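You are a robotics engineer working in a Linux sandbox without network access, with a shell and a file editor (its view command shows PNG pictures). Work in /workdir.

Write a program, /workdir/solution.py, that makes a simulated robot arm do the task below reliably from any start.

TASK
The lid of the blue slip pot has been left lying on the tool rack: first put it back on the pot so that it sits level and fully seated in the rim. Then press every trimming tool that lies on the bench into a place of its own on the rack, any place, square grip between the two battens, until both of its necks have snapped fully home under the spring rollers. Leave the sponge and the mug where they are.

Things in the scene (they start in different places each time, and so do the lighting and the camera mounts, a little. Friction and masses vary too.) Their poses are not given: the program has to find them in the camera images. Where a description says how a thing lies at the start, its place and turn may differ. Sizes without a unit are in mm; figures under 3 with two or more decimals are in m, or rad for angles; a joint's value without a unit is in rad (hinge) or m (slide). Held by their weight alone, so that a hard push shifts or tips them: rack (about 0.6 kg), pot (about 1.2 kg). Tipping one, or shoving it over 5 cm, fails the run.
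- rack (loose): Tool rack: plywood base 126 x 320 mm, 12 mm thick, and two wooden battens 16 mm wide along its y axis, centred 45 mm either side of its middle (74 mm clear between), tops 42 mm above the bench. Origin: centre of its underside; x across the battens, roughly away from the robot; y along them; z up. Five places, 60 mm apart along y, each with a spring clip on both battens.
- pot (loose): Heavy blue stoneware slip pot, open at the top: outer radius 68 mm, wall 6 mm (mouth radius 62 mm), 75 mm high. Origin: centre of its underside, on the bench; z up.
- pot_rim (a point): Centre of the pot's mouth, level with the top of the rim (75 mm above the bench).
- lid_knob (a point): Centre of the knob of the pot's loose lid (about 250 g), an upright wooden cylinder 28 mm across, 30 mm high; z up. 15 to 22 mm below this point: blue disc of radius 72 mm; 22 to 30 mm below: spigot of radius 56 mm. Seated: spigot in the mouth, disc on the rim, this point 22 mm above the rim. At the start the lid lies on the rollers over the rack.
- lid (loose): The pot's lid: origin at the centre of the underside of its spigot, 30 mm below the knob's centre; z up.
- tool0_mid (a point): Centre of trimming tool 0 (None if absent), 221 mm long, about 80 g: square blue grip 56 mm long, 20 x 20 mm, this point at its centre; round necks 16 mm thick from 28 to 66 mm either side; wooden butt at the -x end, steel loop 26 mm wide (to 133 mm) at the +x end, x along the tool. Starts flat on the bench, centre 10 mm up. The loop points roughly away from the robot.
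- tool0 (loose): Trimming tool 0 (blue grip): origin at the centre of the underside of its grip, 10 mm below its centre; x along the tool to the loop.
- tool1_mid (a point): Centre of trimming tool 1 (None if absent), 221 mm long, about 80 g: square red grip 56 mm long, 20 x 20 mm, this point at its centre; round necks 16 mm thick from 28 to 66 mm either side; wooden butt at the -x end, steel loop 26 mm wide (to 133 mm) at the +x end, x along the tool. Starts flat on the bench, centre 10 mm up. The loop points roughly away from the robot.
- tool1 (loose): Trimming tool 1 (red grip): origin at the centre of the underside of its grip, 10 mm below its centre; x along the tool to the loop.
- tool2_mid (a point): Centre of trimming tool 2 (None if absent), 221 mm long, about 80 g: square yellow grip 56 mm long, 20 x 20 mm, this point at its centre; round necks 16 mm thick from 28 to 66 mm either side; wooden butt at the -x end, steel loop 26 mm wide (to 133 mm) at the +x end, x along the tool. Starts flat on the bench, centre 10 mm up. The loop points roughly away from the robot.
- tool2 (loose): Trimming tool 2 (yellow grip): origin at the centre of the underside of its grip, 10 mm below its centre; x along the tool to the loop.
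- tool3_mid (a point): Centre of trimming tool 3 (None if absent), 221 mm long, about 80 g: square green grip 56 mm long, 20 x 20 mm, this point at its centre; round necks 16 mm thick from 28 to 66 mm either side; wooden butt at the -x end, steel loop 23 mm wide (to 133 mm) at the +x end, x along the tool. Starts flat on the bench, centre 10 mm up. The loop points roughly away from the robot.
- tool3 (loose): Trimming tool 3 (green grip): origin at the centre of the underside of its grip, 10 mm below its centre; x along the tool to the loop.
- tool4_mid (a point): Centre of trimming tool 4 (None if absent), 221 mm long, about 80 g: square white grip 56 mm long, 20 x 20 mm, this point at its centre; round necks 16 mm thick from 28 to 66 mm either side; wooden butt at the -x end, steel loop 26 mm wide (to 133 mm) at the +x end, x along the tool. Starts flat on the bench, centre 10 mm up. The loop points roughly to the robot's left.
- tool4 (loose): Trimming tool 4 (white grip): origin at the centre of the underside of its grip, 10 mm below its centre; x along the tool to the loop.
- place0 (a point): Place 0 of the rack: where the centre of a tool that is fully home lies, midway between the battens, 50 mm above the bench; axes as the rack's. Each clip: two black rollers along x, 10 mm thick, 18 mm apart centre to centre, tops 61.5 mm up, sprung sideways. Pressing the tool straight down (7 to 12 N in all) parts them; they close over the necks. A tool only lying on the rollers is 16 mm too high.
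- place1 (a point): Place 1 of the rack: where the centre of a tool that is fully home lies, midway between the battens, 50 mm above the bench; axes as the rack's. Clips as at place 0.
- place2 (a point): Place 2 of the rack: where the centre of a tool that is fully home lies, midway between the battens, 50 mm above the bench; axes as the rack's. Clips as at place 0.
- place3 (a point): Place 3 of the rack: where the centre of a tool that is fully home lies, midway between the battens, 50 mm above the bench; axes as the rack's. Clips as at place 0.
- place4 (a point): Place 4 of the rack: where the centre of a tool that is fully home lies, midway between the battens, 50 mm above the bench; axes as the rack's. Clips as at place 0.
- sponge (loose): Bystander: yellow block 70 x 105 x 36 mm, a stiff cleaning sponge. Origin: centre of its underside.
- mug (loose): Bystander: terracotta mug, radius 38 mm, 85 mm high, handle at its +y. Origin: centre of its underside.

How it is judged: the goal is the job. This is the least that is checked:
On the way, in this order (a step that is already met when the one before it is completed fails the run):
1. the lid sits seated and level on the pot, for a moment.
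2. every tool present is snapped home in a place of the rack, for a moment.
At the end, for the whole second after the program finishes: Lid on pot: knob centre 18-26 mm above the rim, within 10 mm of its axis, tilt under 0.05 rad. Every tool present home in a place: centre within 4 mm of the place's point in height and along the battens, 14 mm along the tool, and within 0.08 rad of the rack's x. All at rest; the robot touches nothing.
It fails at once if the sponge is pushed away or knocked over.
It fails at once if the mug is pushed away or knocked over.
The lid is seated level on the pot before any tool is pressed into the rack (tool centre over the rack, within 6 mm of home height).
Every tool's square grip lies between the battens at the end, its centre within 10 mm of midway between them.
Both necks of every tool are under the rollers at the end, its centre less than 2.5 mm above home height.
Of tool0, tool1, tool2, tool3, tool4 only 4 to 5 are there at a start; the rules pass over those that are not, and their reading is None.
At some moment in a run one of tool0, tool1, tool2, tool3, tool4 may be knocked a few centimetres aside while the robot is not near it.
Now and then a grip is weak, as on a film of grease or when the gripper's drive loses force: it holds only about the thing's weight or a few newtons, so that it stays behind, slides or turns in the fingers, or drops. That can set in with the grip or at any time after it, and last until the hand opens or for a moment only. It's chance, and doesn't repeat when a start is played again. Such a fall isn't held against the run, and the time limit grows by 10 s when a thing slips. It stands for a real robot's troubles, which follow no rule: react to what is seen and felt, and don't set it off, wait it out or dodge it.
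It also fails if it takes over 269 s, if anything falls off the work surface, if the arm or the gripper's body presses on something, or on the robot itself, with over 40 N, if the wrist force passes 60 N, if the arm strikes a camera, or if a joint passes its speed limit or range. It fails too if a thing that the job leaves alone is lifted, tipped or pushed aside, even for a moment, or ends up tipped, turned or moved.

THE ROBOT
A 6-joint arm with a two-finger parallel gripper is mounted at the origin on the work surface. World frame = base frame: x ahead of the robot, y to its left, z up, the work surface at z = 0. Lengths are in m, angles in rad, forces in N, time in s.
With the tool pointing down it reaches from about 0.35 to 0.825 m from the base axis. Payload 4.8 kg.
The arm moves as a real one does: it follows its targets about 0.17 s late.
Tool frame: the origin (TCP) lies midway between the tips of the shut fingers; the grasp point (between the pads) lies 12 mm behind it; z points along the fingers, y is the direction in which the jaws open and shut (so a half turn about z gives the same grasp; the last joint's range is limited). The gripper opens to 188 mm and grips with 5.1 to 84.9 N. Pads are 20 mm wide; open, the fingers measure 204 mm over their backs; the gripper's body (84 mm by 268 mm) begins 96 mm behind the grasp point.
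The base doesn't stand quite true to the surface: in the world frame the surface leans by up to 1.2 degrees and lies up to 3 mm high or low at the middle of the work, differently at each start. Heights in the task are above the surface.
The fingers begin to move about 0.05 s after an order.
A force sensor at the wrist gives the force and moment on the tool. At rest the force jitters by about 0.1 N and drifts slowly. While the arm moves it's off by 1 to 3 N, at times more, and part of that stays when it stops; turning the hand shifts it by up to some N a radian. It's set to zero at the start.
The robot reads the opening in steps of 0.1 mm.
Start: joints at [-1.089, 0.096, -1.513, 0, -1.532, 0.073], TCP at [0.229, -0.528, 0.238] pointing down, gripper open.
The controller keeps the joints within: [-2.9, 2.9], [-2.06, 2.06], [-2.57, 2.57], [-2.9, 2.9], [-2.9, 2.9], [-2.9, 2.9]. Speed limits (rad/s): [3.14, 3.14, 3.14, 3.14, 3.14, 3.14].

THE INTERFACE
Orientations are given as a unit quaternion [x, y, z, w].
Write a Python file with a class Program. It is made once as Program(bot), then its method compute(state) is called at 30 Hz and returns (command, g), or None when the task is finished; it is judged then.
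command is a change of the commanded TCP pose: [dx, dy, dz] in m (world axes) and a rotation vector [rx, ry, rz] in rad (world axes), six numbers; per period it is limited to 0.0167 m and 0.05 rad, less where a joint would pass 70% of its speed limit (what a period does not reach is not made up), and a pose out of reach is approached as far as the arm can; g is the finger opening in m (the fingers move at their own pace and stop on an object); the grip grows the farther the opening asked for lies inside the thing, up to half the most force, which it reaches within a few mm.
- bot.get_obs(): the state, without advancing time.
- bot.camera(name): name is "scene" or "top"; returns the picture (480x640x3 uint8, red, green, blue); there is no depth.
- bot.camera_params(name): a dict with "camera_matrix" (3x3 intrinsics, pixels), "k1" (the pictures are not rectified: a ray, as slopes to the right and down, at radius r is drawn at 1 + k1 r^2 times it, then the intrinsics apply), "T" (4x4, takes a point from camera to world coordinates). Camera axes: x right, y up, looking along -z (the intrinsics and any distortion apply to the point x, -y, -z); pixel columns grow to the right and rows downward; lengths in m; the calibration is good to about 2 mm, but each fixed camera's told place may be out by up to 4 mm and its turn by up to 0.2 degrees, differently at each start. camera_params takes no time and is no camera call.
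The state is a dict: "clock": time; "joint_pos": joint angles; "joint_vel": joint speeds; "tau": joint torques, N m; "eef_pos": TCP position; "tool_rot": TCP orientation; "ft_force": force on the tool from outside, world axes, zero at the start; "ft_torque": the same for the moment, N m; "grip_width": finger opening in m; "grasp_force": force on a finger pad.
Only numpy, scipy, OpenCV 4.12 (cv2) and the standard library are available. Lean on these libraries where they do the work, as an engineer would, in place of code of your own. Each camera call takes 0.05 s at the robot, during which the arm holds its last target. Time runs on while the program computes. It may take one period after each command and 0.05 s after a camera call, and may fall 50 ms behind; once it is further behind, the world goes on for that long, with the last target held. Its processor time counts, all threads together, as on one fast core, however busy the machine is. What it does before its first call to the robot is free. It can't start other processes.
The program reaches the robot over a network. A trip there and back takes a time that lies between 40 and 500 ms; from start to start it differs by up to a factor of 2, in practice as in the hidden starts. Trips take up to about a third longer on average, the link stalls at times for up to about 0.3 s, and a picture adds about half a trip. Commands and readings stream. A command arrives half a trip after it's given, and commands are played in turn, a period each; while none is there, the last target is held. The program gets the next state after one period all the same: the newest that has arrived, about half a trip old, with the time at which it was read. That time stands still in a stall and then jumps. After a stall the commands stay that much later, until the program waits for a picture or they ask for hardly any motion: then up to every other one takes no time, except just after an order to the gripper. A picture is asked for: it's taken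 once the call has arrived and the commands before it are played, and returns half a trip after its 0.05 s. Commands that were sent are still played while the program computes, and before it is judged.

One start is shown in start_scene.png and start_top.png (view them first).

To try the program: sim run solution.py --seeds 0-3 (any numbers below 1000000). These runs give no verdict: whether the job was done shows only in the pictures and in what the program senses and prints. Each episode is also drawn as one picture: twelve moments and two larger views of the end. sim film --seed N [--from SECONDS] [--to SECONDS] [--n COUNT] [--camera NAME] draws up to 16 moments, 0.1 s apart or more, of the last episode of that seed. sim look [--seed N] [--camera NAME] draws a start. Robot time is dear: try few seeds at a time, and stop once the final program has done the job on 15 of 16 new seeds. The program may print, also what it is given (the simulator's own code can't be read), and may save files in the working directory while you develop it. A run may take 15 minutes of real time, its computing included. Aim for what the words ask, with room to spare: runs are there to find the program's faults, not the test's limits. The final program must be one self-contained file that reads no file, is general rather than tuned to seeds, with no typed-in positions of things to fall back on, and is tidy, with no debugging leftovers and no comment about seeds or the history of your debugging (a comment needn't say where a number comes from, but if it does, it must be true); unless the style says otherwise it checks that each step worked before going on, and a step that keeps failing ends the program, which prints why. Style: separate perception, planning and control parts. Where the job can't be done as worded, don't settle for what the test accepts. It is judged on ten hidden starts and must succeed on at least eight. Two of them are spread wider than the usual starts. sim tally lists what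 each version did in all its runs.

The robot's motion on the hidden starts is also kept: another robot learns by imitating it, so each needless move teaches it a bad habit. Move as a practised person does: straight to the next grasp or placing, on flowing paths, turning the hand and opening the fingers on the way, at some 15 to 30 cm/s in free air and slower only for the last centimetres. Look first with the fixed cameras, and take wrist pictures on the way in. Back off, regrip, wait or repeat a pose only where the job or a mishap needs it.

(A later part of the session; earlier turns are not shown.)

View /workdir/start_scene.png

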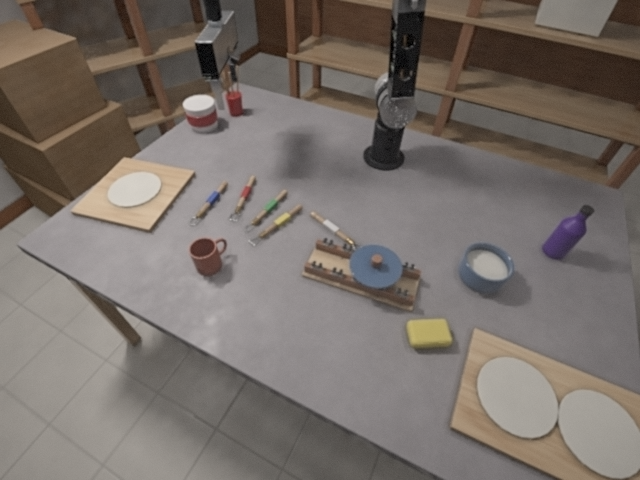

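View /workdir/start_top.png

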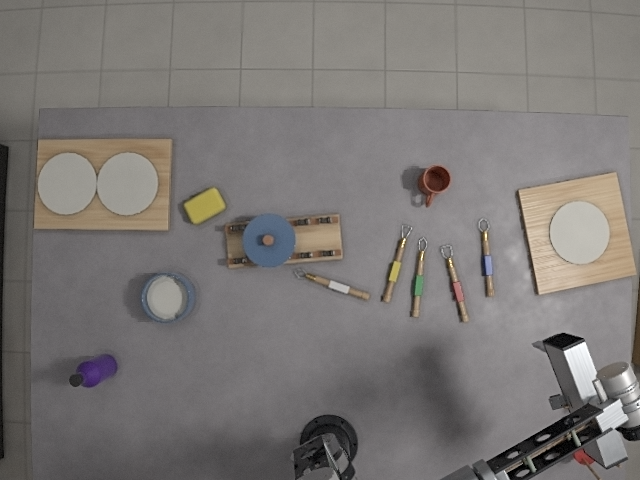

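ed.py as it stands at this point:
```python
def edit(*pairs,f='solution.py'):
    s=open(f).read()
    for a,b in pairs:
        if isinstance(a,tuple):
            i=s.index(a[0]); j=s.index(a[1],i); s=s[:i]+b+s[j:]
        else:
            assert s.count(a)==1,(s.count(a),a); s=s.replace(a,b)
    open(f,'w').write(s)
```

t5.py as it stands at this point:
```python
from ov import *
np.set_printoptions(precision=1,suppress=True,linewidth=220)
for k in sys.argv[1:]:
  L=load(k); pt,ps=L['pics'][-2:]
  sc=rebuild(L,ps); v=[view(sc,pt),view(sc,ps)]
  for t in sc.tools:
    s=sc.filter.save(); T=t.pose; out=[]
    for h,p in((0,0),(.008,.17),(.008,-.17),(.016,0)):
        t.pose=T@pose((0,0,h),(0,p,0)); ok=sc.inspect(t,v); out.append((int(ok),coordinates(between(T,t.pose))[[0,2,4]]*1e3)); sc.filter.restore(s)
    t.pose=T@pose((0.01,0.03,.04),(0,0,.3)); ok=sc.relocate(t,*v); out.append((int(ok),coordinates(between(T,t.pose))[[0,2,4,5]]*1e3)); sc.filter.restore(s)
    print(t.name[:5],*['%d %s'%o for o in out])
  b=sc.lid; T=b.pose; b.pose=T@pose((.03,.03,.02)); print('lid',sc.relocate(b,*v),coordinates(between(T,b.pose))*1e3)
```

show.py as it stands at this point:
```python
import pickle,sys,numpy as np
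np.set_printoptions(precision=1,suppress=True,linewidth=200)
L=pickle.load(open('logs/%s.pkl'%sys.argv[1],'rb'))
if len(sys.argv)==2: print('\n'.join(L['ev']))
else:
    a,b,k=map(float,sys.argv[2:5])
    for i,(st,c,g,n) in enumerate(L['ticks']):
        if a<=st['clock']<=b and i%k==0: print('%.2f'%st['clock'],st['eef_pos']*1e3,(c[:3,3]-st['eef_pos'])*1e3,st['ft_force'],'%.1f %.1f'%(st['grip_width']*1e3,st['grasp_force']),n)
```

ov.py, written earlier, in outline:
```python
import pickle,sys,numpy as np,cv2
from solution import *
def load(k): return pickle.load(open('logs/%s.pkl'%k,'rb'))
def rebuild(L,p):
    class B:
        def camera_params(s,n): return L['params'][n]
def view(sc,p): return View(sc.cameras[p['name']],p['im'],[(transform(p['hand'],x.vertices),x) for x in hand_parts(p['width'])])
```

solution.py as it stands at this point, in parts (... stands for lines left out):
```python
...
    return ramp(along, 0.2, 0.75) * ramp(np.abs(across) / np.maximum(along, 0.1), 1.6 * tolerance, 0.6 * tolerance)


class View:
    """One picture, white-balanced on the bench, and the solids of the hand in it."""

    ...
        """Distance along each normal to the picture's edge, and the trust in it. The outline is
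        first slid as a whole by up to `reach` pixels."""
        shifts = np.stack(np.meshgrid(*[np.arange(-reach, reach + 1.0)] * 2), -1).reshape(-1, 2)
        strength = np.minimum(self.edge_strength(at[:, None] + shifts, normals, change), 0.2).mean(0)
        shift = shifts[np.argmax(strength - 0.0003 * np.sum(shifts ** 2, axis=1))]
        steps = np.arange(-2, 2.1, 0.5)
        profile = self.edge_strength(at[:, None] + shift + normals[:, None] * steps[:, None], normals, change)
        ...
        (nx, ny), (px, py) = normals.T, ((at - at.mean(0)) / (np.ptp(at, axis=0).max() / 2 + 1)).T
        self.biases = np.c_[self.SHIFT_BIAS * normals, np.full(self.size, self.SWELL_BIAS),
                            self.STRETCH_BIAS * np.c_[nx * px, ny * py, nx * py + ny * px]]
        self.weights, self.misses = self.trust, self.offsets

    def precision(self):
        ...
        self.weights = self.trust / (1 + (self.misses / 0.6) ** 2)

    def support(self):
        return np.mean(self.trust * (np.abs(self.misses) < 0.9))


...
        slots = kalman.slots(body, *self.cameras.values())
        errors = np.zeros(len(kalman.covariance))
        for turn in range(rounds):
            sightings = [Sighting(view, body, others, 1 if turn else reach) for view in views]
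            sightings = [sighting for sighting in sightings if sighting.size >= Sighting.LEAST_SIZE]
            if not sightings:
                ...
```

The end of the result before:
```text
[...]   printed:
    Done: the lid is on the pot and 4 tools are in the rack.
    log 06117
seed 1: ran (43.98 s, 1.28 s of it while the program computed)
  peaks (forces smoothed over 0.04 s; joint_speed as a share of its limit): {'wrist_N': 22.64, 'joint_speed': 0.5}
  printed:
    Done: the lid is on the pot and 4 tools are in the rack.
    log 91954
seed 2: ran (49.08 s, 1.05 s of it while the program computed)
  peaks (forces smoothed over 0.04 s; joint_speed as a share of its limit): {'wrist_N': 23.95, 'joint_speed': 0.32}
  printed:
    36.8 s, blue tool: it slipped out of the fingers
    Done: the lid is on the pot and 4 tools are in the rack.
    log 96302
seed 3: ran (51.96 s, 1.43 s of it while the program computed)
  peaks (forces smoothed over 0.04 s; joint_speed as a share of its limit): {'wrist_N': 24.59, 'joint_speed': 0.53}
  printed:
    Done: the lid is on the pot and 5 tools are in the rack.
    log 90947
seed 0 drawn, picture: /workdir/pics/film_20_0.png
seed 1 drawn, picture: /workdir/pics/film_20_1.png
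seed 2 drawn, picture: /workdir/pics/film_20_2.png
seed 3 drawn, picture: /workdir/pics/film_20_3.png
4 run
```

```bash
cd /workdir; python3 - <<'E'
from ed import edit
edit(
('''        strength = np.minimum(self.edge_strength(at[:, None] + shifts, normals, change), 0.2).mean(0)
''','''        strength = np.minimum(self.edge_strength(at[:, None] + shifts, normals, change), 0.15)
        strength = np.average(strength, axis=0, weights=rarity(normals))
'''),
('''class View:''','''def rarity(normals):
    """Weights that give the few ends of a long outline as much say as its sides."""
    return 1 / (np.mean((normals @ normals.T) ** 8, axis=1) + 0.03)


class View:'''),
("1 if turn else reach","min(reach, 2) if turn else reach"),
("        self.weights, self.misses = self.trust, self.offsets","        self.rarity, self.weights, self.misses = rarity(normals), self.trust, self.offsets"),
("return np.mean(self.trust * (np.abs(self.misses) < 0.9))","return np.average(self.trust * (np.abs(self.misses) < 0.9), weights=self.rarity)"),
)
E
python3 t5.py 45333 06117 91954 96302 90947; for k in 06117 91954 96302 90947; do python3 show.py $k | grep 'feel\|insp\|held\|reloc\|False\|fit lid\|discov\|fit rack' | cut -c1-120; echo; done;  python3 show.py 96302 34.5 37.2 3
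```

```bash
cd /workdir; sim film --seed 2 --from 35 --to 44 --n 12
```

```text
blue  1 [ -0.6   0.5 -26.3] 1 [-1.2 10.2 36.8] 1 [ -0.7   1.2 -36.7] 1 [ -0.6   1.2 -25.3] 1 [ -0.7   0.7 -27.5 -13.1]
red t 1 [  0.6   0.4 -31.9] 1 [-1.2  8.4 19. ] 1 [  0.6   1.  -35. ] 1 [  0.7   1.3 -31.7] 1 [  0.6   0.5 -25.9  -9.5]
yello 1 [  0.6   0.4 -16.1] 1 [-0.7  7.9 17.8] 1 [  0.7   1.2 -23. ] 1 [  0.6   0.2 -18.8] 1 [  0.7   0.  -13.1 -14.1]
green 1 [  0.3   0.8 -22.7] 1 [-1.4  8.6 39.6] 1 [  0.3   1.2 -26.1] 1 [  0.6   1.5 -19.6] 1 [ -0.9   8.5  30.2 -14.1]
lid True [-0.4  0.5 -1.1  5.5  5.2 26.5]
blue  1 [-0.7  0.9 -7.5] 1 [-2.3  5.7 18.8] 1 [ -0.9   1.3 -11.7] 1 [ -0.7   1.5 -10.6] 1 [ -0.9   1.1  -6.7 -12.8]
yello 1 [ 2.7  0.6 -2.5] 1 [ 2.6  1.8 -1.9] 1 [  2.6   1.1 -22.4] 1 [ 2.8  1.2 -6.2] 1 [ 2.6  0.2 -6.9 -7.4]
green 1 [1.8 0.2 1.2] 1 [0.9 2.6 3.5] 1 [1.9 0.3 2.6] 1 [ 1.7  0.8 -2.6] 1 [  1.7   0.1   7.7 -15. ]
white 1 [ -2.1  -0.1 -21.3] 1 [-2.9  0.5 -5.7] 1 [ -1.9   0.9 -30.3] 1 [ -2.2   1.  -29.5] 1 [ -2.6   0.6 -28.1  -6.3]
lid True [ 0.9  0.7 -0.1 -2.  -6.2 19.3]
blue  1 [  4.5  -0.7 -17.7] 1 [ 3.2  9.4 28.4] 1 [  4.3   0.5 -24.3] 1 [ 4.6 -0.3 -5.5] 1 [  4.6  -0.9 -16.8   5. ]
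red t 1 [  5.4  -1.1 -16.5] 1 [ 4.2  9.1 35.7] 1 [  5.5  -0.7 -21.8] 1 [  5.5  -0.5 -15. ] 1 [  5.3  -1.4 -18.6  -0.9]
green 1 [ 6.  -1.3 -5.5] 1 [ 4.9  8.9 40.6] 1 [  6.2  -0.2 -17.4] 1 [  6.1  -0.7 -10.2] 1 [  6.1  -1.2 -12.5  -2.2]
white 1 [ -1.2   0.7 -39.6] 1 [-1.8 10.9 41. ] 1 [ -1.    1.  -42.6] 1 [ -1.1   1.1 -41.1] 1 [ -1.3   0.6 -40.9   1.1]
lid True [-0.1  0.2 -0.8 15.  19.5 16.8]
blue  1 [ -0.1   2.4 -31.1] 1 [ -0.7   1.8 -14.4] 1 [  0.1   2.4 -32.5] 1 [  0.1   2.6 -31.2] 1 [ -0.    2.4 -30.7  -4. ]
red t 1 [1.  0.5 0.6] 1 [-0.9  5.2  0.4] 1 [  0.6   1.8 -20.6] 1 [  0.7   1.9 -17.6] 1 [ 1.1  1.  -0.3 -3.4]
yello 1 [-1.   1.2 -0.2] 1 [-1.3  1.3  2.6] 1 [ -1.6   2.5 -19.2] 1 [-1.1  1.7  1.9] 1 [ -1.2   2.   -2.3 -12.3]
green 1 [  0.4   2.  -33.4] 1 [ -0.9   1.6 -11.1] 1 [  0.4   2.2 -39.7] 1 [  0.3   2.4 -34.7] 1 [  0.5   2.4 -31.5  -3. ]
lid True [  0.5   0.1   1.3   8.5  20.3 -24.1]
blue  1 [  1.9   0.1 -17.9] 1 [ 0.7  9.4 51.9] 1 [  1.9   1.  -20.5] 1 [  1.8   0.6 -14.9] 1 [  1.7   0.4 -20.6   1.2]
red t 1 [  1.   -0.1 -21.3] 1 [-0.4  0.2  1.1] 1 [  1.2   1.  -43.4] 1 [  1.    0.9 -31.5] 1 [  0.9   0.6 -30.6   3.8]
yello 1 [ -0.1  -1.1 -11.8] 1 [-1.2 -0.5 22.4] 1 [  0.    0.2 -24.3] 1 [ -0.1  -0.  -21.5] 1 [ -0.4  -1.2 -18.5   8.6]
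green 1 [ 1.  -0.2 -5.2] 1 [0.7 0.8 0.2] 1 [  0.8   1.2 -18.1] 1 [ 1.   0.6 -8. ] 1 [ 0.7 -0.7  5.2  0.3]
white 1 [ 0.3  0.2 -9.8] 1 [-0.3 10.1 68. ] 1 [  0.6   0.5 -26.7] 1 [  0.4   0.6 -22.9] 1 [  0.3   0.4 -23.8  -4.6]
lid True [-0.2 -0.4  0.6  4.3 18.6 28.8]
0.23 fit rack ['top', 'scene'] -> 0.84 [-7.8 -7.6  0.2  6.4 -1.3 -9.6] (23 ms)
0.23 fit lid ['top', 'scene'] -> 0.99 [-6.5 -1.3  0.6 -0.5  0.2 -0. ] (23 ms)
0.23 discover  ['top', 'scene'] ->   (656 ms)
6.81 fit lid ['scene'] -> 0.97 [-0.1 -0.  -1.4  0.3 20.5  0. ] (15 ms)
6.81 fit lid ['scene'] -> 0.97 [ 0.  -0.  -0.4  0.3  2.2  0.1] (11 ms)
6.81 check_held lid ['scene'] -> True [ 0.  -0.  -0.4  0.3  2.2  0.1] (27 ms)
8.61 feel -> -0.9 F [-0.6 -0.3  0.4] off [ 0.6  0.1 -0.9  0.  -0.1  0.2]
12.08 fit rack ['top'] -> 0.78 [ 0.2 -0.1 -0.2  0.1 -0.2 -1.1] (11 ms)
12.08 fit lid ['top', 'scene'] -> 0.95 [ 1.   0.6 -0.3  3.8 -3.5 -0.1] (23 ms)
12.08 inspect lid ['top', 'scene'] -> True [ 1.   0.6 -0.3  3.8 -3.5 -0.1] (23 ms)
15.90 feel -> -0.4 F [-2.8  1.7 15. ] off [-0.2  0.1 -0.4 -0.2  2.9  0.1]
19.32 fit rack ['top'] -> 0.82 [ 0.1 -0.1 -0.2  0.2  0.   1. ] (11 ms)
19.32 inspect white tool ['top', 'scene'] -> True [ -2.3  -0.   -0.2   0.5 -19.4  -3.5] (35 ms)
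23.38 feel -> -3.5 F [-3.1  1.2 15.2] off [-0.1  0.4 -3.5  0.   2.7  0.2]
27.23 fit rack ['top'] -> 0.81 [-0.1 -0.  -0.2  0.2  0.1 -0.4] (20 ms)
27.23 inspect blue tool ['top', 'scene'] -> True [ -0.7  -0.3   0.6   0.3 -18.8  -9.7] (40 ms)
31.09 feel -> 0.6 F [-1.9  1.7 16. ] off [-0.3  0.5  0.6  0.6  3.2 -0.1]
35.06 fit rack ['top'] -> 0.82 [-0.1 -0.1 -0.1  0.1  0.   0.4] (20 ms)
35.06 inspect green tool ['top', 'scene'] -> True [  1.7  -0.5  -0.2  -0.  -12.7  -5.9] (55 ms)
38.95 feel -> -2.2 F [-2.9  2.1 16.9] off [ 0.3  0.5 -2.2  0.3  1.9  0.6]
40.94 fit rack ['top'] -> 0.76 [ 0.1 -0.1 -0.1  0.1  0.2  1.4] (19 ms)
40.94 fit lid ['top', 'scene'] -> 0.95 [ 1.   0.6 -0.1  2.6 -6.   0.1] (31 ms)
40.94 inspect lid ['top', 'scene'] -> True [ 1.   0.6 -0.1  2.6 -6.   0.1] (31 ms)
40.94 inspect blue tool ['top', 'scene'] -> True [ -0.8  -0.3   0.9   0.3  -8.7 -11.1] (51 ms)
40.94 inspect yellow tool ['top', 'scene'] -> True [ 2.6 -0.5  0.7  0.1 -3.5 -5.8] (55 ms)
40.94 inspect green tool ['top', 'scene'] -> True [  1.7  -0.5   0.3  -0.2   4.6 -13.1] (50 ms)
40.94 inspect white tool ['top', 'scene'] -> True [ -1.9  -0.2   0.2   0.4 -23.5  -6.3] (55 ms)

0.23 fit rack ['top', 'scene'] -> 0.87 [-1.1  1.8 -1.1  1.   3.5 12. ] (29 ms)
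0.23 fit lid ['top', 'scene'] -> 1.0 [ 1.8 -3.1  0.5 -4.4 -2.6  0. ] (19 ms)
0.23 discover  ['top', 'scene'] ->   (594 ms)
7.56 fit lid ['scene'] -> 1.0 [ 0.7  0.1  0.5  0.9 19.2  0.1] (7 ms)
7.56 fit lid ['scene'] -> 0.98 [0.6 0.1 0.6 0.6 1.7 0. ] (8 ms)
7.56 check_held lid ['scene'] -> True [0.6 0.1 0.6 0.6 1.7 0. ] (19 ms)
9.43 feel -> 0.6 F [-1.1  0.9  0.1] off [ 0.9 -0.5  0.6 -0.2 -1.  -0.9]
12.97 fit rack ['top'] -> 0.84 [-0.  -0.4 -0.2  0.1  0.3 -2.1] (13 ms)
12.97 fit lid ['top', 'scene'] -> 0.97 [-0.2  0.2 -0.7 13.8 16.6  0.1] (28 ms)
12.97 inspect lid ['top', 'scene'] -> True [-0.2  0.2 -0.7 13.8 16.6  0.1] (28 ms)
16.72 feel -> -0.9 F [-2.2  1.3 12.6] off [-0.4 -0.7 -0.9 -0.6  2.7  0.1]
20.65 fit rack ['top'] -> 0.88 [-0.2 -0.7 -0.3  0.5  0.1 -0.1] (19 ms)
20.65 inspect white tool ['top', 'scene'] -> True [ -0.9  -0.8  -0.3   0.5 -38.9  -2.2] (39 ms)
24.35 feel -> -0.5 F [-5.3  3.8 16.2] off [ 0.1 -0.5 -0.5  0.2  0.9 -1.1]
28.25 fit rack ['top'] -> 0.85 [-0.1 -0.1 -0.2  0.1  0.3  1.4] (19 ms)
28.25 inspect green tool ['top', 'scene'] -> True [ 5.7 -1.1 -1.1 -0.5 -3.3 -7.2] (41 ms)
31.66 feel -> -1.3 F [-5.5  2.9 13.2] off [-0.4 -0.2 -1.3  0.7  2.2 -0.5]
35.99 fit rack ['top'] -> 0.86 [-0.  -0.1 -0.2  0.1  0.7  0.7] (17 ms)
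35.99 inspect red tool ['top', 'scene'] -> True [  4.9  -0.9  -0.7  -0.5 -16.3  -5.8] (46 ms)
39.99 feel -> -2.2 F [-5.8  4.4 14.8] off [ 0.1 -0.4 -2.2  0.1  0.8  1.9]
42.33 fit rack ['top'] -> 0.82 [ 0.1 -0.3 -0.1  0.3  0.1  2.5] (19 ms)
42.33 fit lid ['top', 'scene'] -> 0.97 [-0.1  0.1 -0.5 14.8 18.   0.1] (23 ms)
42.33 inspect lid ['top', 'scene'] -> True [-0.1  0.1 -0.5 14.8 18.   0.1] (23 ms)
42.33 inspect blue tool ['top', 'scene'] -> True [  4.3  -1.4  -0.4  -0.5 -16.4   3.8] (47 ms)
42.33 inspect red tool ['top', 'scene'] -> True [  4.9  -1.4  -1.5  -0.6 -15.7  -1.1] (48 ms)
42.33 inspect green tool ['top', 'scene'] -> True [ 5.9 -1.4 -1.3 -0.5 -3.8 -2.2] (51 ms)
42.33 inspect white tool ['top', 'scene'] -> True [ -1.1  -1.1   0.7   0.9 -39.    1.6] (51 ms)

0.33 fit rack ['top', 'scene'] -> 0.86 [-2.9 -0.4 -0.6 11.   0.3 -3.3] (19 ms)
0.33 fit lid ['top', 'scene'] -> 1.0 [-2.7  2.6 -0.1 -7.   2.1 -0. ] (15 ms)
0.33 discover  ['top', 'scene'] ->   (572 ms)
7.45 fit lid ['scene'] -> 1.0 [ 0.2  0.   0.6  0.4 11.1  0. ] (8 ms)
7.45 fit lid ['scene'] -> 1.0 [0.2 0.  0.5 0.3 0.8 0. ] (8 ms)
7.45 check_held lid ['scene'] -> True [0.2 0.  0.5 0.3 0.8 0. ] (16 ms)
9.11 feel -> 1.7 F [0.1 0.5 1.8] off [ 0.6  0.7  1.7  0.3 -0.5  1.4]
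14.11 fit rack ['top'] -> 0.91 [ 0.6 -0.2 -0.2  0.3 -0.1 -1.4] (11 ms)
14.11 fit lid ['top', 'scene'] -> 0.94 [ 0.3  0.3  0.7 10.  24.7  0.2] (23 ms)
14.11 inspect lid ['top', 'scene'] -> True [ 0.3  0.3  0.7 10.  24.7  0.2] (27 ms)
18.41 feel -> -1.4 F [-6.1 -0.8 16.4] off [-0.   0.  -1.4 -1.7  2.3  2.1]
21.80 fit rack ['top'] -> 0.95 [-0.  -0.2 -0.1  0.4 -0.1 -1. ] (15 ms)
21.80 inspect yellow tool ['top', 'scene'] -> True [-1.5  0.2  0.4  0.5  3.7 -7.6] (31 ms)
25.32 feel -> -0.4 F [-5.2 -0.3 15.8] off [ 0.5  0.2 -0.4 -1.2  1.   1.8]
28.86 fit rack ['top'] -> 0.9 [-0.1 -0.1 -0.1  0.2 -0.   0. ] (11 ms)
28.86 inspect green tool ['top', 'scene'] -> True [  0.1   0.5   2.2   0.6 -35.7  -2.4] (32 ms)
32.70 feel -> -0.7 F [-6.1  0.5 15.9] off [ 0.3  0.3 -0.7 -1.1  1.5  1.7]
36.16 fit rack ['top'] -> 0.89 [ 0.  -0.  -0.1  0.2  0.1  1.2] (16 ms)
36.16 inspect red tool ['top', 'scene'] -> True [ 0.7  0.4  0.2  0.1  3.7 -1.4] (43 ms)
38.68 fit rack ['top'] -> 0.89 [-0.1 -0.  -0.1  0.2  0.1 -1.6] (15 ms)
38.68 relocate blue tool ['top', 'scene'] -> True [ -4.2  -9.3 -47.    3.5  -0.9  -8.3] (107 ms)
38.68 fit lid ['top', 'scene'] -> 0.97 [ 0.3  0.4  0.6  7.9 24.3  0.1] (31 ms)
38.68 inspect lid ['top', 'scene'] -> True [ 0.3  0.4  0.6  7.9 24.3  0.1] (31 ms)
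38.68 inspect red tool ['top', 'scene'] -> True [ 0.9  0.1  0.5  0.1 -0.4 -0.9] (45 ms)
38.68 inspect yellow tool ['top', 'scene'] -> True [-1.1  0.1  1.4  0.1  3.7 -9.1] (43 ms)
38.68 inspect green tool ['top', 'scene'] -> True [  0.2   0.3   2.2   0.6 -30.1  -2.9] (47 ms)
41.27 fit rack ['top'] -> 0.87 [ 0.1 -0.1 -0.1  0.2  0.3  1.4] (14 ms)
45.40 feel -> -1.4 F [-3.4  1.  15.9] off [ 0.5  0.3 -1.4 -0.6  1.4  1.3]
47.58 fit rack ['top'] -> 0.9 [ 0.  -0.1 -0.1  0.1  0.7 -0.3] (19 ms)
47.58 fit lid ['top', 'scene'] -> 0.96 [ 0.4  0.4  1.   7.2 23.7  0.1] (27 ms)
47.58 inspect lid ['top', 'scene'] -> True [ 0.4  0.4  1.   7.2 23.7  0.1] (31 ms)
47.58 inspect blue tool ['top', 'scene'] -> True [  0.    0.2   2.2   0.3 -33.4  -3.8] (47 ms)
47.58 inspect red tool ['top', 'scene'] -> True [ 1.2  0.2  0.4  0.2  5.7 -5.4] (51 ms)
47.58 inspect yellow tool ['top', 'scene'] -> True [ -0.8  -0.    1.5   0.1  -0.7 -10.9] (48 ms)
47.58 inspect green tool ['top', 'scene'] -> True [  0.4   0.1   2.1   0.5 -31.7  -6.1] (56 ms)

0.28 fit rack ['top', 'scene'] -> 0.85 [ 3.5 -4.  -1.1  0.9 -4.  10.9] (23 ms)
0.28 fit lid ['top', 'scene'] -> 1.0 [ 0.5  1.8 -0.2 -5.4 -9.2  0. ] (15 ms)
0.28 discover  ['top', 'scene'] ->   (622 ms)
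7.45 fit lid ['scene'] -> 1.0 [-0.  -0.   0.4  0.3 15.6  0. ] (8 ms)
7.45 fit lid ['scene'] -> 1.0 [-0.  -0.   0.3  0.3  1.6  0. ] (7 ms)
7.45 check_held lid ['scene'] -> True [-0.  -0.   0.3  0.3  1.6  0. ] (16 ms)
9.21 feel -> 2.0 F [-0.4  0.8  2.4] off [ 0.7  0.3  2.  -0.2 -0.1  1.4]
13.20 fit rack ['top'] -> 0.84 [ 0.2 -0.2 -0.2  0.1  0.1 -1. ] (11 ms)
13.20 fit lid ['top', 'scene'] -> 0.95 [-0.1 -0.3  0.2 -0.8 22.8 -0. ] (24 ms)
13.20 inspect lid ['top', 'scene'] -> True [-0.1 -0.3  0.2 -0.8 22.8 -0. ] (24 ms)
17.52 feel -> -0.4 F [-2.7  0.4 15.2] off [ 0.2  0.5 -0.4 -2.4  3.4  2.8]
20.30 track blue tool ['scene'] -> False [ 0. -0. -0.  0.  0.  0.] (102 ms)
22.90 feel -> None F [-0.1  0.2 -0.3] off [ 0.3 -0.3  2.7 -0.3  0.1  0.5]
23.10 fit rack ['top'] -> 0.83 [-0.1 -0.6 -0.3  0.4 -0.1  1.2] (9 ms)
23.10 inspect white tool ['top', 'scene'] -> True [  0.3  -0.8   0.1  -0.1 -28.2  -9.6] (27 ms)
26.80 feel -> 0.2 F [-2.8  3.9 15.2] off [ 0.   0.4  0.2 -0.2  3.7  1.6]
30.52 fit rack ['top'] -> 0.86 [ 0.  -0.  -0.3 -0.  -0.1 -2.4] (11 ms)
30.52 inspect blue tool ['top', 'scene'] -> True [  0.9  -0.9  -0.3   0.2 -12.6  -5.8] (37 ms)
34.17 feel -> 3.6 F [-2.2  3.7 15.4] off [ 1.5  0.3  3.6 -0.1  0.   1.5]
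37.64 fit rack ['top'] -> 0.85 [-0.1 -0.1 -0.2 -0.1 -0.   0.7] (15 ms)
37.64 inspect yellow tool ['top', 'scene'] -> True [ -1.1  -0.4   1.4   0.3 -11.4   2. ] (39 ms)
41.09 feel -> 0.1 F [-5.1  3.9 16. ] off [0.1 0.5 0.1 0.6 3.6 1.3]
44.64 fit rack ['top'] -> 0.84 [-0.  -0.1 -0.2  0.   0.   0.9] (20 ms)
44.64 inspect green tool ['top', 'scene'] -> True [-0.6 -1.  -0.8 -0.2 -8.6 -3.6] (55 ms)
48.21 feel -> -0.1 F [-5.6  4.5 16.6] off [ 1.   0.2 -0.1 -0.2  1.   2.1]
50.37 fit rack ['top'] -> 0.79 [ 0.1 -0.7 -0.1  0.   0.3  1.3] (15 ms)
50.37 fit lid ['top', 'scene'] -> 0.95 [-0.1 -0.3  0.8  1.5 19.9  0.1] (23 ms)
50.37 inspect lid ['top', 'scene'] -> True [-0.1 -0.3  0.8  1.5 19.9  0.1] (23 ms)
50.37 inspect blue tool ['top', 'scene'] -> True [  1.9  -1.3   0.2   0.1 -17.8   2.5] (44 ms)
50.37 inspect red tool ['top', 'scene'] -> True [  1.1  -1.4  -0.   -0.4 -18.8   2.2] (49 ms)
50.37 inspect yellow tool ['top', 'scene'] -> True [ -0.   -1.4  -1.   -0.1 -11.9   4.9] (43 ms)
50.37 inspect green tool ['top', 'scene'] -> True [ 0.9 -1.4 -0.1 -0.1  3.  -1.6] (48 ms)
50.37 inspect white tool ['top', 'scene'] -> True [  0.5  -1.5   0.2  -0.1 -21.2  -4.5] (47 ms)

34.64 [ 472.6 -329.2   54.6] [-27.9 -62.5 -14.8] [-0.  -0.5 -1. ] 44.0 0.0 pick/travel/follow
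34.73 [ 465.3 -343.1   52.2] [-30.4 -69.4 -16.8] [0.1 1.4 0.1] 44.0 0.0 pick/travel/follow
34.83 [ 460.8 -354.    48.3] [-31.6 -70.9 -15.2] [ 3.6  6.5 -0. ] 44.0 0.0 pick/travel/follow
34.93 [ 448.6 -380.    43.5] [-21.2 -48.8 -10.9] [-0.9 -0.2  0. ] 44.0 0.0 pick/travel/follow
35.03 [ 438.6 -401.2   39.2] [-11.3 -27.8  -6.6] [-1.1 -0.3 -1.5] 44.0 0.0 pick/slide/follow
35.37 [ 428.3 -428.8   33.2] [-1.  -0.2 -3. ] [-0.1 -0.1 -0.1] 44.0 0.0 pick/slide/follow
35.47 [ 428.7 -428.6   32.7] [-1.3 -0.2 -9.2] [-0.2  0.   0.1] 44.0 0.0 pick/slide/follow
35.55 [ 429.  -427.9   31.5] [ -1.6  -0.9 -15.9] [-0.5  0.2  0.1] 44.0 0.0 pick/slide/follow
35.66 [ 431.  -427.4   28.2] [ -3.4  -1.2 -20.4] [0.1 0.5 0.5] 44.0 0.0 pick/slide/follow
35.76 [ 432.9 -427.7   21.5] [ -5.3  -0.8 -20.4] [ 0.9 -0.6 -0.1] 44.0 0.0 pick/slide/follow
35.86 [ 431.2 -428.3   13. ] [ -3.6  -0.2 -14.3] [0.5 0.5 0.7] 44.0 0.0 pick/slide/follow
35.96 [ 429.7 -428.2    5.3] [-2.1 -0.4 -6.7] [-0.4 -0.3 -1.1] 44.0 0.0 pick/arrive/wait_until
36.25 [ 428.4 -428.6   -1. ] [-0.8  0.  -0.2] [-0.1  0.8  0.6] 19.8 42.4 press/travel/follow
36.35 [ 428.4 -428.6   -1.1] [-0.8  0.   4. ] [-0.3  0.4  1.1] 19.8 42.4 press/travel/follow
36.45 [ 428.4 -428.6   -1.1] [-0.6  0.3 17.3] [-0.4  0.1  1. ] 20.0 10.1 press/travel/follow
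36.55 [ 428.  -428.2   -1.1] [ 1.8  3.6 34.8] [ 0.8 -0.6  0.1] 20.0 3.4 press/travel/follow
36.65 [ 424.1 -424.6    4. ] [12.  11.9 47.2] [-0.6  0.1 -1.8] 20.0 3.3 press/travel/follow
36.76 [ 424.2 -424.1   22.1] [21.6 29.4 45.4] [-1.2 -0.1 -0.5] 11.9 0.0 brake
36.85 [ 428.  -423.1   39.6] [22.1 36.6 34.9] [-2.4 -2.9 -0.8] 8.5 0.0 brake
36.95 [ 440.3 -405.8   57.5] [ 9.2 19.9 19. ] [ 0.9  3.9 -0.5] 8.1 0.0 survey/travel/follow
37.05 [ 450.  -390.8   69. ] [-5.  10.4 17.9] [2.3 2.6 1.2] 8.0 0.0 survey/travel/follow
37.15 [ 451.2 -385.8   74.1] [-17.   18.8  29.7] [ 2.   0.8 -1.9] 8.0 0.0 survey/travel/follow
```

```text
picture: /workdir/pics/part_0_2.png
```

View /workdir/pics/part_0_2.png

```bash
cd /workdir; cat > t6.py <<'E'
from ov import *
ims=[]
L=load('91954'); pt,ps=L['pics'][-2:]
sc=rebuild(L,ps); v=[view(sc,pt),view(sc,ps)]
for t in sc.tools[:2]:
    t.pose=t.pose@pose((0,0,.008),(0,.17,0)); sc.inspect(t,v)
for t in sc.tools[2:]: sc.inspect(t,v)
for p in(pt,ps): ims.append(crop(sc,p,sc.rack.pose[:3,3]+[0,0,.05]))
for p in(pt,ps): ims.append(crop(sc,p,sc.lid.pose[:3,3]+[0,0,-.02],z=10,h=30,w=42))
for k,t in(('90947',20.3),('91954',20.65)):
    L=load(k); p=min(L['pics'],key=lambda p:abs(p['t']-t)); sc=rebuild(L,p); ims.append(crop(sc,p,p['hand'][:3,3]))
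cv2.imwrite('pics/d.png',np.vstack([np.hstack(ims[i:i+2]) for i in range(0,len(ims),2)])[...,::-1])
E
python3 t6.py; python3 show.py 90947 | grep '^20.3'; python3 show.py 90947 30.4 34.6 3 | cut -c1-95; echo; python3 show.py 06117 21.5 23.8 3| cut -c1-95
```

View /workdir/pics/d.png

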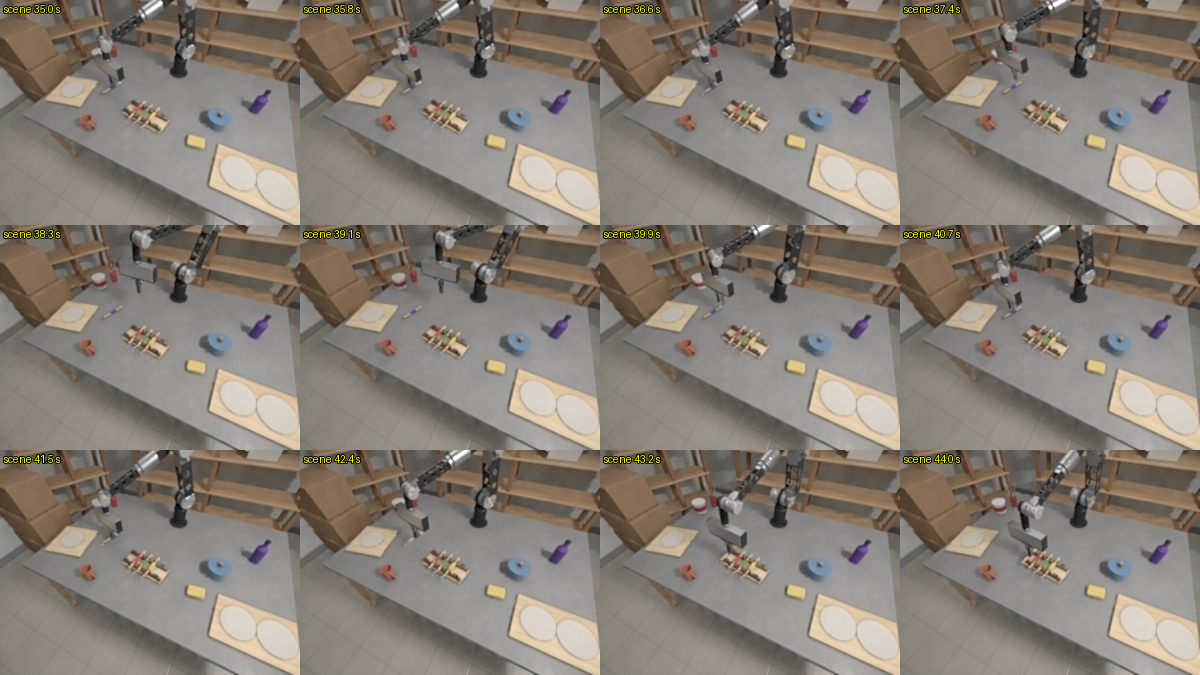

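```text
20.30 fit blue tool ['scene'] -> 0.85 [ 2.  -0.2 -0.1 -0.3 -0.9 20.9] (22 ms)
20.30 track blue tool ['scene'] -> False [ 0. -0. -0.  0.  0.  0.] (102 ms)
30.71 [ 620.5 -341.2    5.8] [-0.7  0.2  1.8] [ 0.  -0.3  0.3] 19.7 42.4 press/travel/follow
30.81 [ 620.5 -341.2    5.8] [-0.7  0.1 12.5] [0.  0.  0.4] 19.7 42.4 press/travel/follow
30.89 [ 620.5 -341.2    5.8] [-0.7  0.1 30. ] [ 0.2 -0.1  0.6] 19.7 42.4 press/travel/follow
31.01 [ 617.8 -339.7    6.1] [ 2.  -1.3 47.7] [ 0.3  0.4 -3. ] 19.7 42.4 press/travel/follow
31.10 [ 613.3 -337.5   12.7] [ 6.5 -3.5 59.2] [-2.1  1.  -2.7] 19.7 42.4 press/travel/follow
31.21 [ 617.2 -339.4   30.3] [ 1.9  0.5 59.7] [-0.3  1.  -1.3] 19.7 42.4 press/travel/follow
31.30 [ 620.6 -341.    48.1] [-4.4 11.8 58. ] [ 0.9  0.3 -1.1] 19.7 42.4 press/travel/follow
31.40 [ 621.1 -341.2   67.2] [-10.9  31.2  46.2] [ 0.2  0.6 -0.2] 19.6 42.8 press/travel/follow
31.51 [ 618.8 -339.8   86.8] [-16.3  54.7  27.3] [ 1.   1.1 -1.5] 19.6 42.5 press/travel/follow
31.61 [ 615.3 -335.8  104.4] [-20.8  76.5   9.7] [ 0.  -3.1 -0. ] 19.6 42.4 press/travel/follow
31.69 [ 612.6 -321.7  113.5] [-26.1  88.2   0.5] [ 2.9  4.  -0.1] 19.6 42.5 press/travel/follow
31.80 [ 604.3 -295.4  116.9] [-25.7  87.7  -2.8] [-1.4 -1.  -1.4] 19.6 42.4 press/travel/follow
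31.90 [ 597.  -269.8  117.9] [-26.4  87.9  -3.8] [ 0.3  0.3 -2.9] 19.6 42.4 press/travel/follow
32.01 [ 589.1 -241.1  118.2] [-26.5  85.   -4.2] [-0.2  0.3 -1.9] 19.6 42.4 press/travel/follow
32.10 [ 582.3 -216.4  118.4] [-27.7  86.1  -4.3] [-0.2 -1.3 -1.6] 19.6 42.4 press/travel/follow
32.21 [ 574.4 -186.9  118.5] [-27.7  82.4  -4.5] [-1.   0.1 -0.8] 19.6 42.4 press/travel/follow
32.31 [ 566.9 -159.8  118.6] [-27.9  80.2  -8.1] [ 1.1  0.1 -1. ] 19.6 42.4 press/travel/follow
32.41 [ 558.9 -134.2  118.6] [-25.9  73.8 -20.6] [-0.5 -1.1 -1. ] 19.6 42.5 press/travel/follow
32.50 [ 551.7 -110.5  118.3] [-21.7  59.7 -37.8] [ 0.5 -1.5 -1.4] 19.6 42.4 press/travel/follow
32.60 [544.4 -86.1 114.6] [-15.1  37.4 -46.5] [ 0.4 -1.2 -0.2] 19.6 42.4 press/travel/follow
32.70 [536.8 -66.5 103.8] [ -7.5  17.9 -39.2] [1.5 1.7 0.4] 19.6 42.4 press/travel/follow
32.81 [532.1 -54.7  87.6] [ -2.8   6.1 -23.2] [-0.6  1.8 -2. ] 19.6 42.4 press/fd/feel_down
32.91 [531.7 -50.9  77. ] [ -2.4   2.3 -12.5] [ 0.1 -0.  -1.9] 19.6 42.4 press/fd/feel_down
33.01 [530.5 -49.6  70.2] [-1.2  1.  -6.1] [-0.8 -0.1 -1.6] 19.6 42.5 press/fd/feel_down
33.10 [530.4 -49.2  67.5] [-1.   0.6 -5.7] [-0.1  0.1 -1.2] 19.6 42.4 press/fd/feel_down
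33.21 [530.3 -48.9  65.8] [-0.8  0.3 -6. ] [-0.3  0.4 -1. ] 19.6 42.4 press/fd/feel_down
33.30 [530.4 -48.6  64.3] [-0.9  0.1 -6. ] [-0.   0.7  1. ] 19.6 42.4 press/fd/feel_down
33.41 [530.6 -48.3  62.3] [-1.1 -0.2 -5.8] [0.2 1.2 2.3] 19.6 42.5 press/fd/feel_down
33.51 [530.7 -48.2  60.3] [-1.1 -0.3 -5.9] [-0.6  1.6  3.5] 19.6 42.4 press/fd/feel_down
33.61 [530.6 -48.2  58.2] [-1.  -0.3 -5.8] [0.3 1.9 2.8] 19.6 42.5 press/fd/feel_down
33.71 [530.5 -48.2  55.8] [-0.8 -0.4 -5.7] [0.1 2.6 1.3] 19.6 42.5 press/fd/feel_down
33.81 [530.5 -48.2  53.4] [-0.8 -0.4 -5.7] [-0.   2.2 -0. ] 19.6 42.5 press/fd/feel_down
33.91 [530.5 -48.2  51. ] [-0.7 -0.4 -5.7] [ 0.1  2.2 -2. ] 19.6 42.5 press/fd/feel_down
34.01 [530.5 -48.2  48.8] [-0.7 -0.4 -5.1] [0.3 2.  0.5] 19.6 42.5 press/fd/feel_down
34.11 [530.7 -48.2  48.1] [-0.9 -0.3 -4.7] [0.5 2.6 8.3] 19.6 42.5 press/fd/feel_down
34.20 [530.7 -48.2  48. ] [-0. -0.  0.] [-2.8  3.9 17.3] 19.6 42.5 press/recoil
34.31 [530.8 -48.2  48. ] [-0.  -0.   0.1] [-4.6  4.4 21.5] 19.6 42.5 press/release/wait_open/w

21.57 [544.9 -54.1  66.3] [-0.8  0.6 -5.9] [-0.8  0.5 -0.9] 19.9 22.0 press/fd/feel_down
21.68 [544.7 -53.9  63.8] [-0.6  0.3 -5.7] [-0.8  0.2 -1.1] 19.9 22.0 press/fd/feel_down
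21.77 [544.7 -53.6  61.5] [-0.5  0.1 -5.8] [-0.6  0.8 -0. ] 19.9 22.0 press/fd/feel_down
21.88 [545.  -53.5  59.7] [-0.9  0.1 -5.9] [-0.8 -0.   2.6] 19.9 22.0 press/fd/feel_down
21.98 [545.1 -53.5  57.4] [-1.   0.1 -5.8] [-1.1  0.3  3.3] 19.8 42.5 press/fd/feel_down
22.08 [545.2 -53.5  55.2] [-1.1  0.1 -5.7] [-0.5  0.1  4.5] 19.8 42.5 press/fd/feel_down
22.15 [545.2 -53.5  53.6] [-1.1  0.1 -6. ] [-0.6  0.4  3.4] 19.8 42.5 press/fd/feel_down
22.15 [545.2 -53.5  53.6] [-1.1  0.1 -6.4] [-0.6  0.4  3.4] 19.8 42.5 press/fd/feel_down
22.38 [545.1 -53.3  48.5] [-1.  -0.1 -2.2] [-0.1  0.6  0.3] 19.8 42.5 press/fd/feel_down
22.48 [545.1 -53.3  48.2] [-0.9 -0.1 -3.2] [0.1 0.2 0.6] 19.8 42.5 press/fd/feel_down
22.57 [544.9 -53.3  47.4] [-0.7 -0.1 -3.1] [ 0.   0.2 -0. ] 19.8 42.5 press/fd/feel_down
22.68 [544.7 -53.3  46.5] [-0.5 -0.1 -3. ] [-0.1 -0.1 -0.6] 19.8 42.5 press/fd/feel_down
22.77 [544.3 -53.2  45. ] [-0.2 -0.1 -2.8] [-0.1  0.2 -1.7] 19.8 42.5 press/fd/feel_down
22.88 [544.2 -53.2  44.1] [ 0.  -0.1 -2.9] [-0.3  0.9 -1.7] 19.8 42.5 press/fd/feel_down
22.97 [544.1 -53.2  43.5] [ 0.  -0.1 -3.1] [-1.   0.6 -0.5] 19.8 42.5 press/fd/feel_down
23.07 [544.1 -53.2  43.4] [ 0.1 -0.1 -3.8] [-0.9  0.8  4.1] 19.8 42.5 press/fd/feel_down
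23.18 [544.1 -53.2  43.4] [ 0.1 -0.  -4.5] [-1.   1.3  8.4] 19.8 42.5 press/fd/feel_down
23.27 [544.1 -53.2  43.3] [ 0.1 -0.1 -5.1] [-1.7  1.6 11.8] 19.8 42.5 press/fd/feel_down
23.38 [544.1 -53.2  43.3] [0. 0. 0.] [-3.1  1.2 15.2] 19.8 42.5 press/recoil
23.48 [544.1 -53.2  43.2] [0. 0. 0.] [-4.5  0.8 18.7] 19.8 42.4 press/release/let_go/wait
23.79 [542.9 -53.   41.6] [ 1.2 -0.1  2.3] [-0.7  0.5  3.6] 35.0 0.0 pick/travel/follow
```

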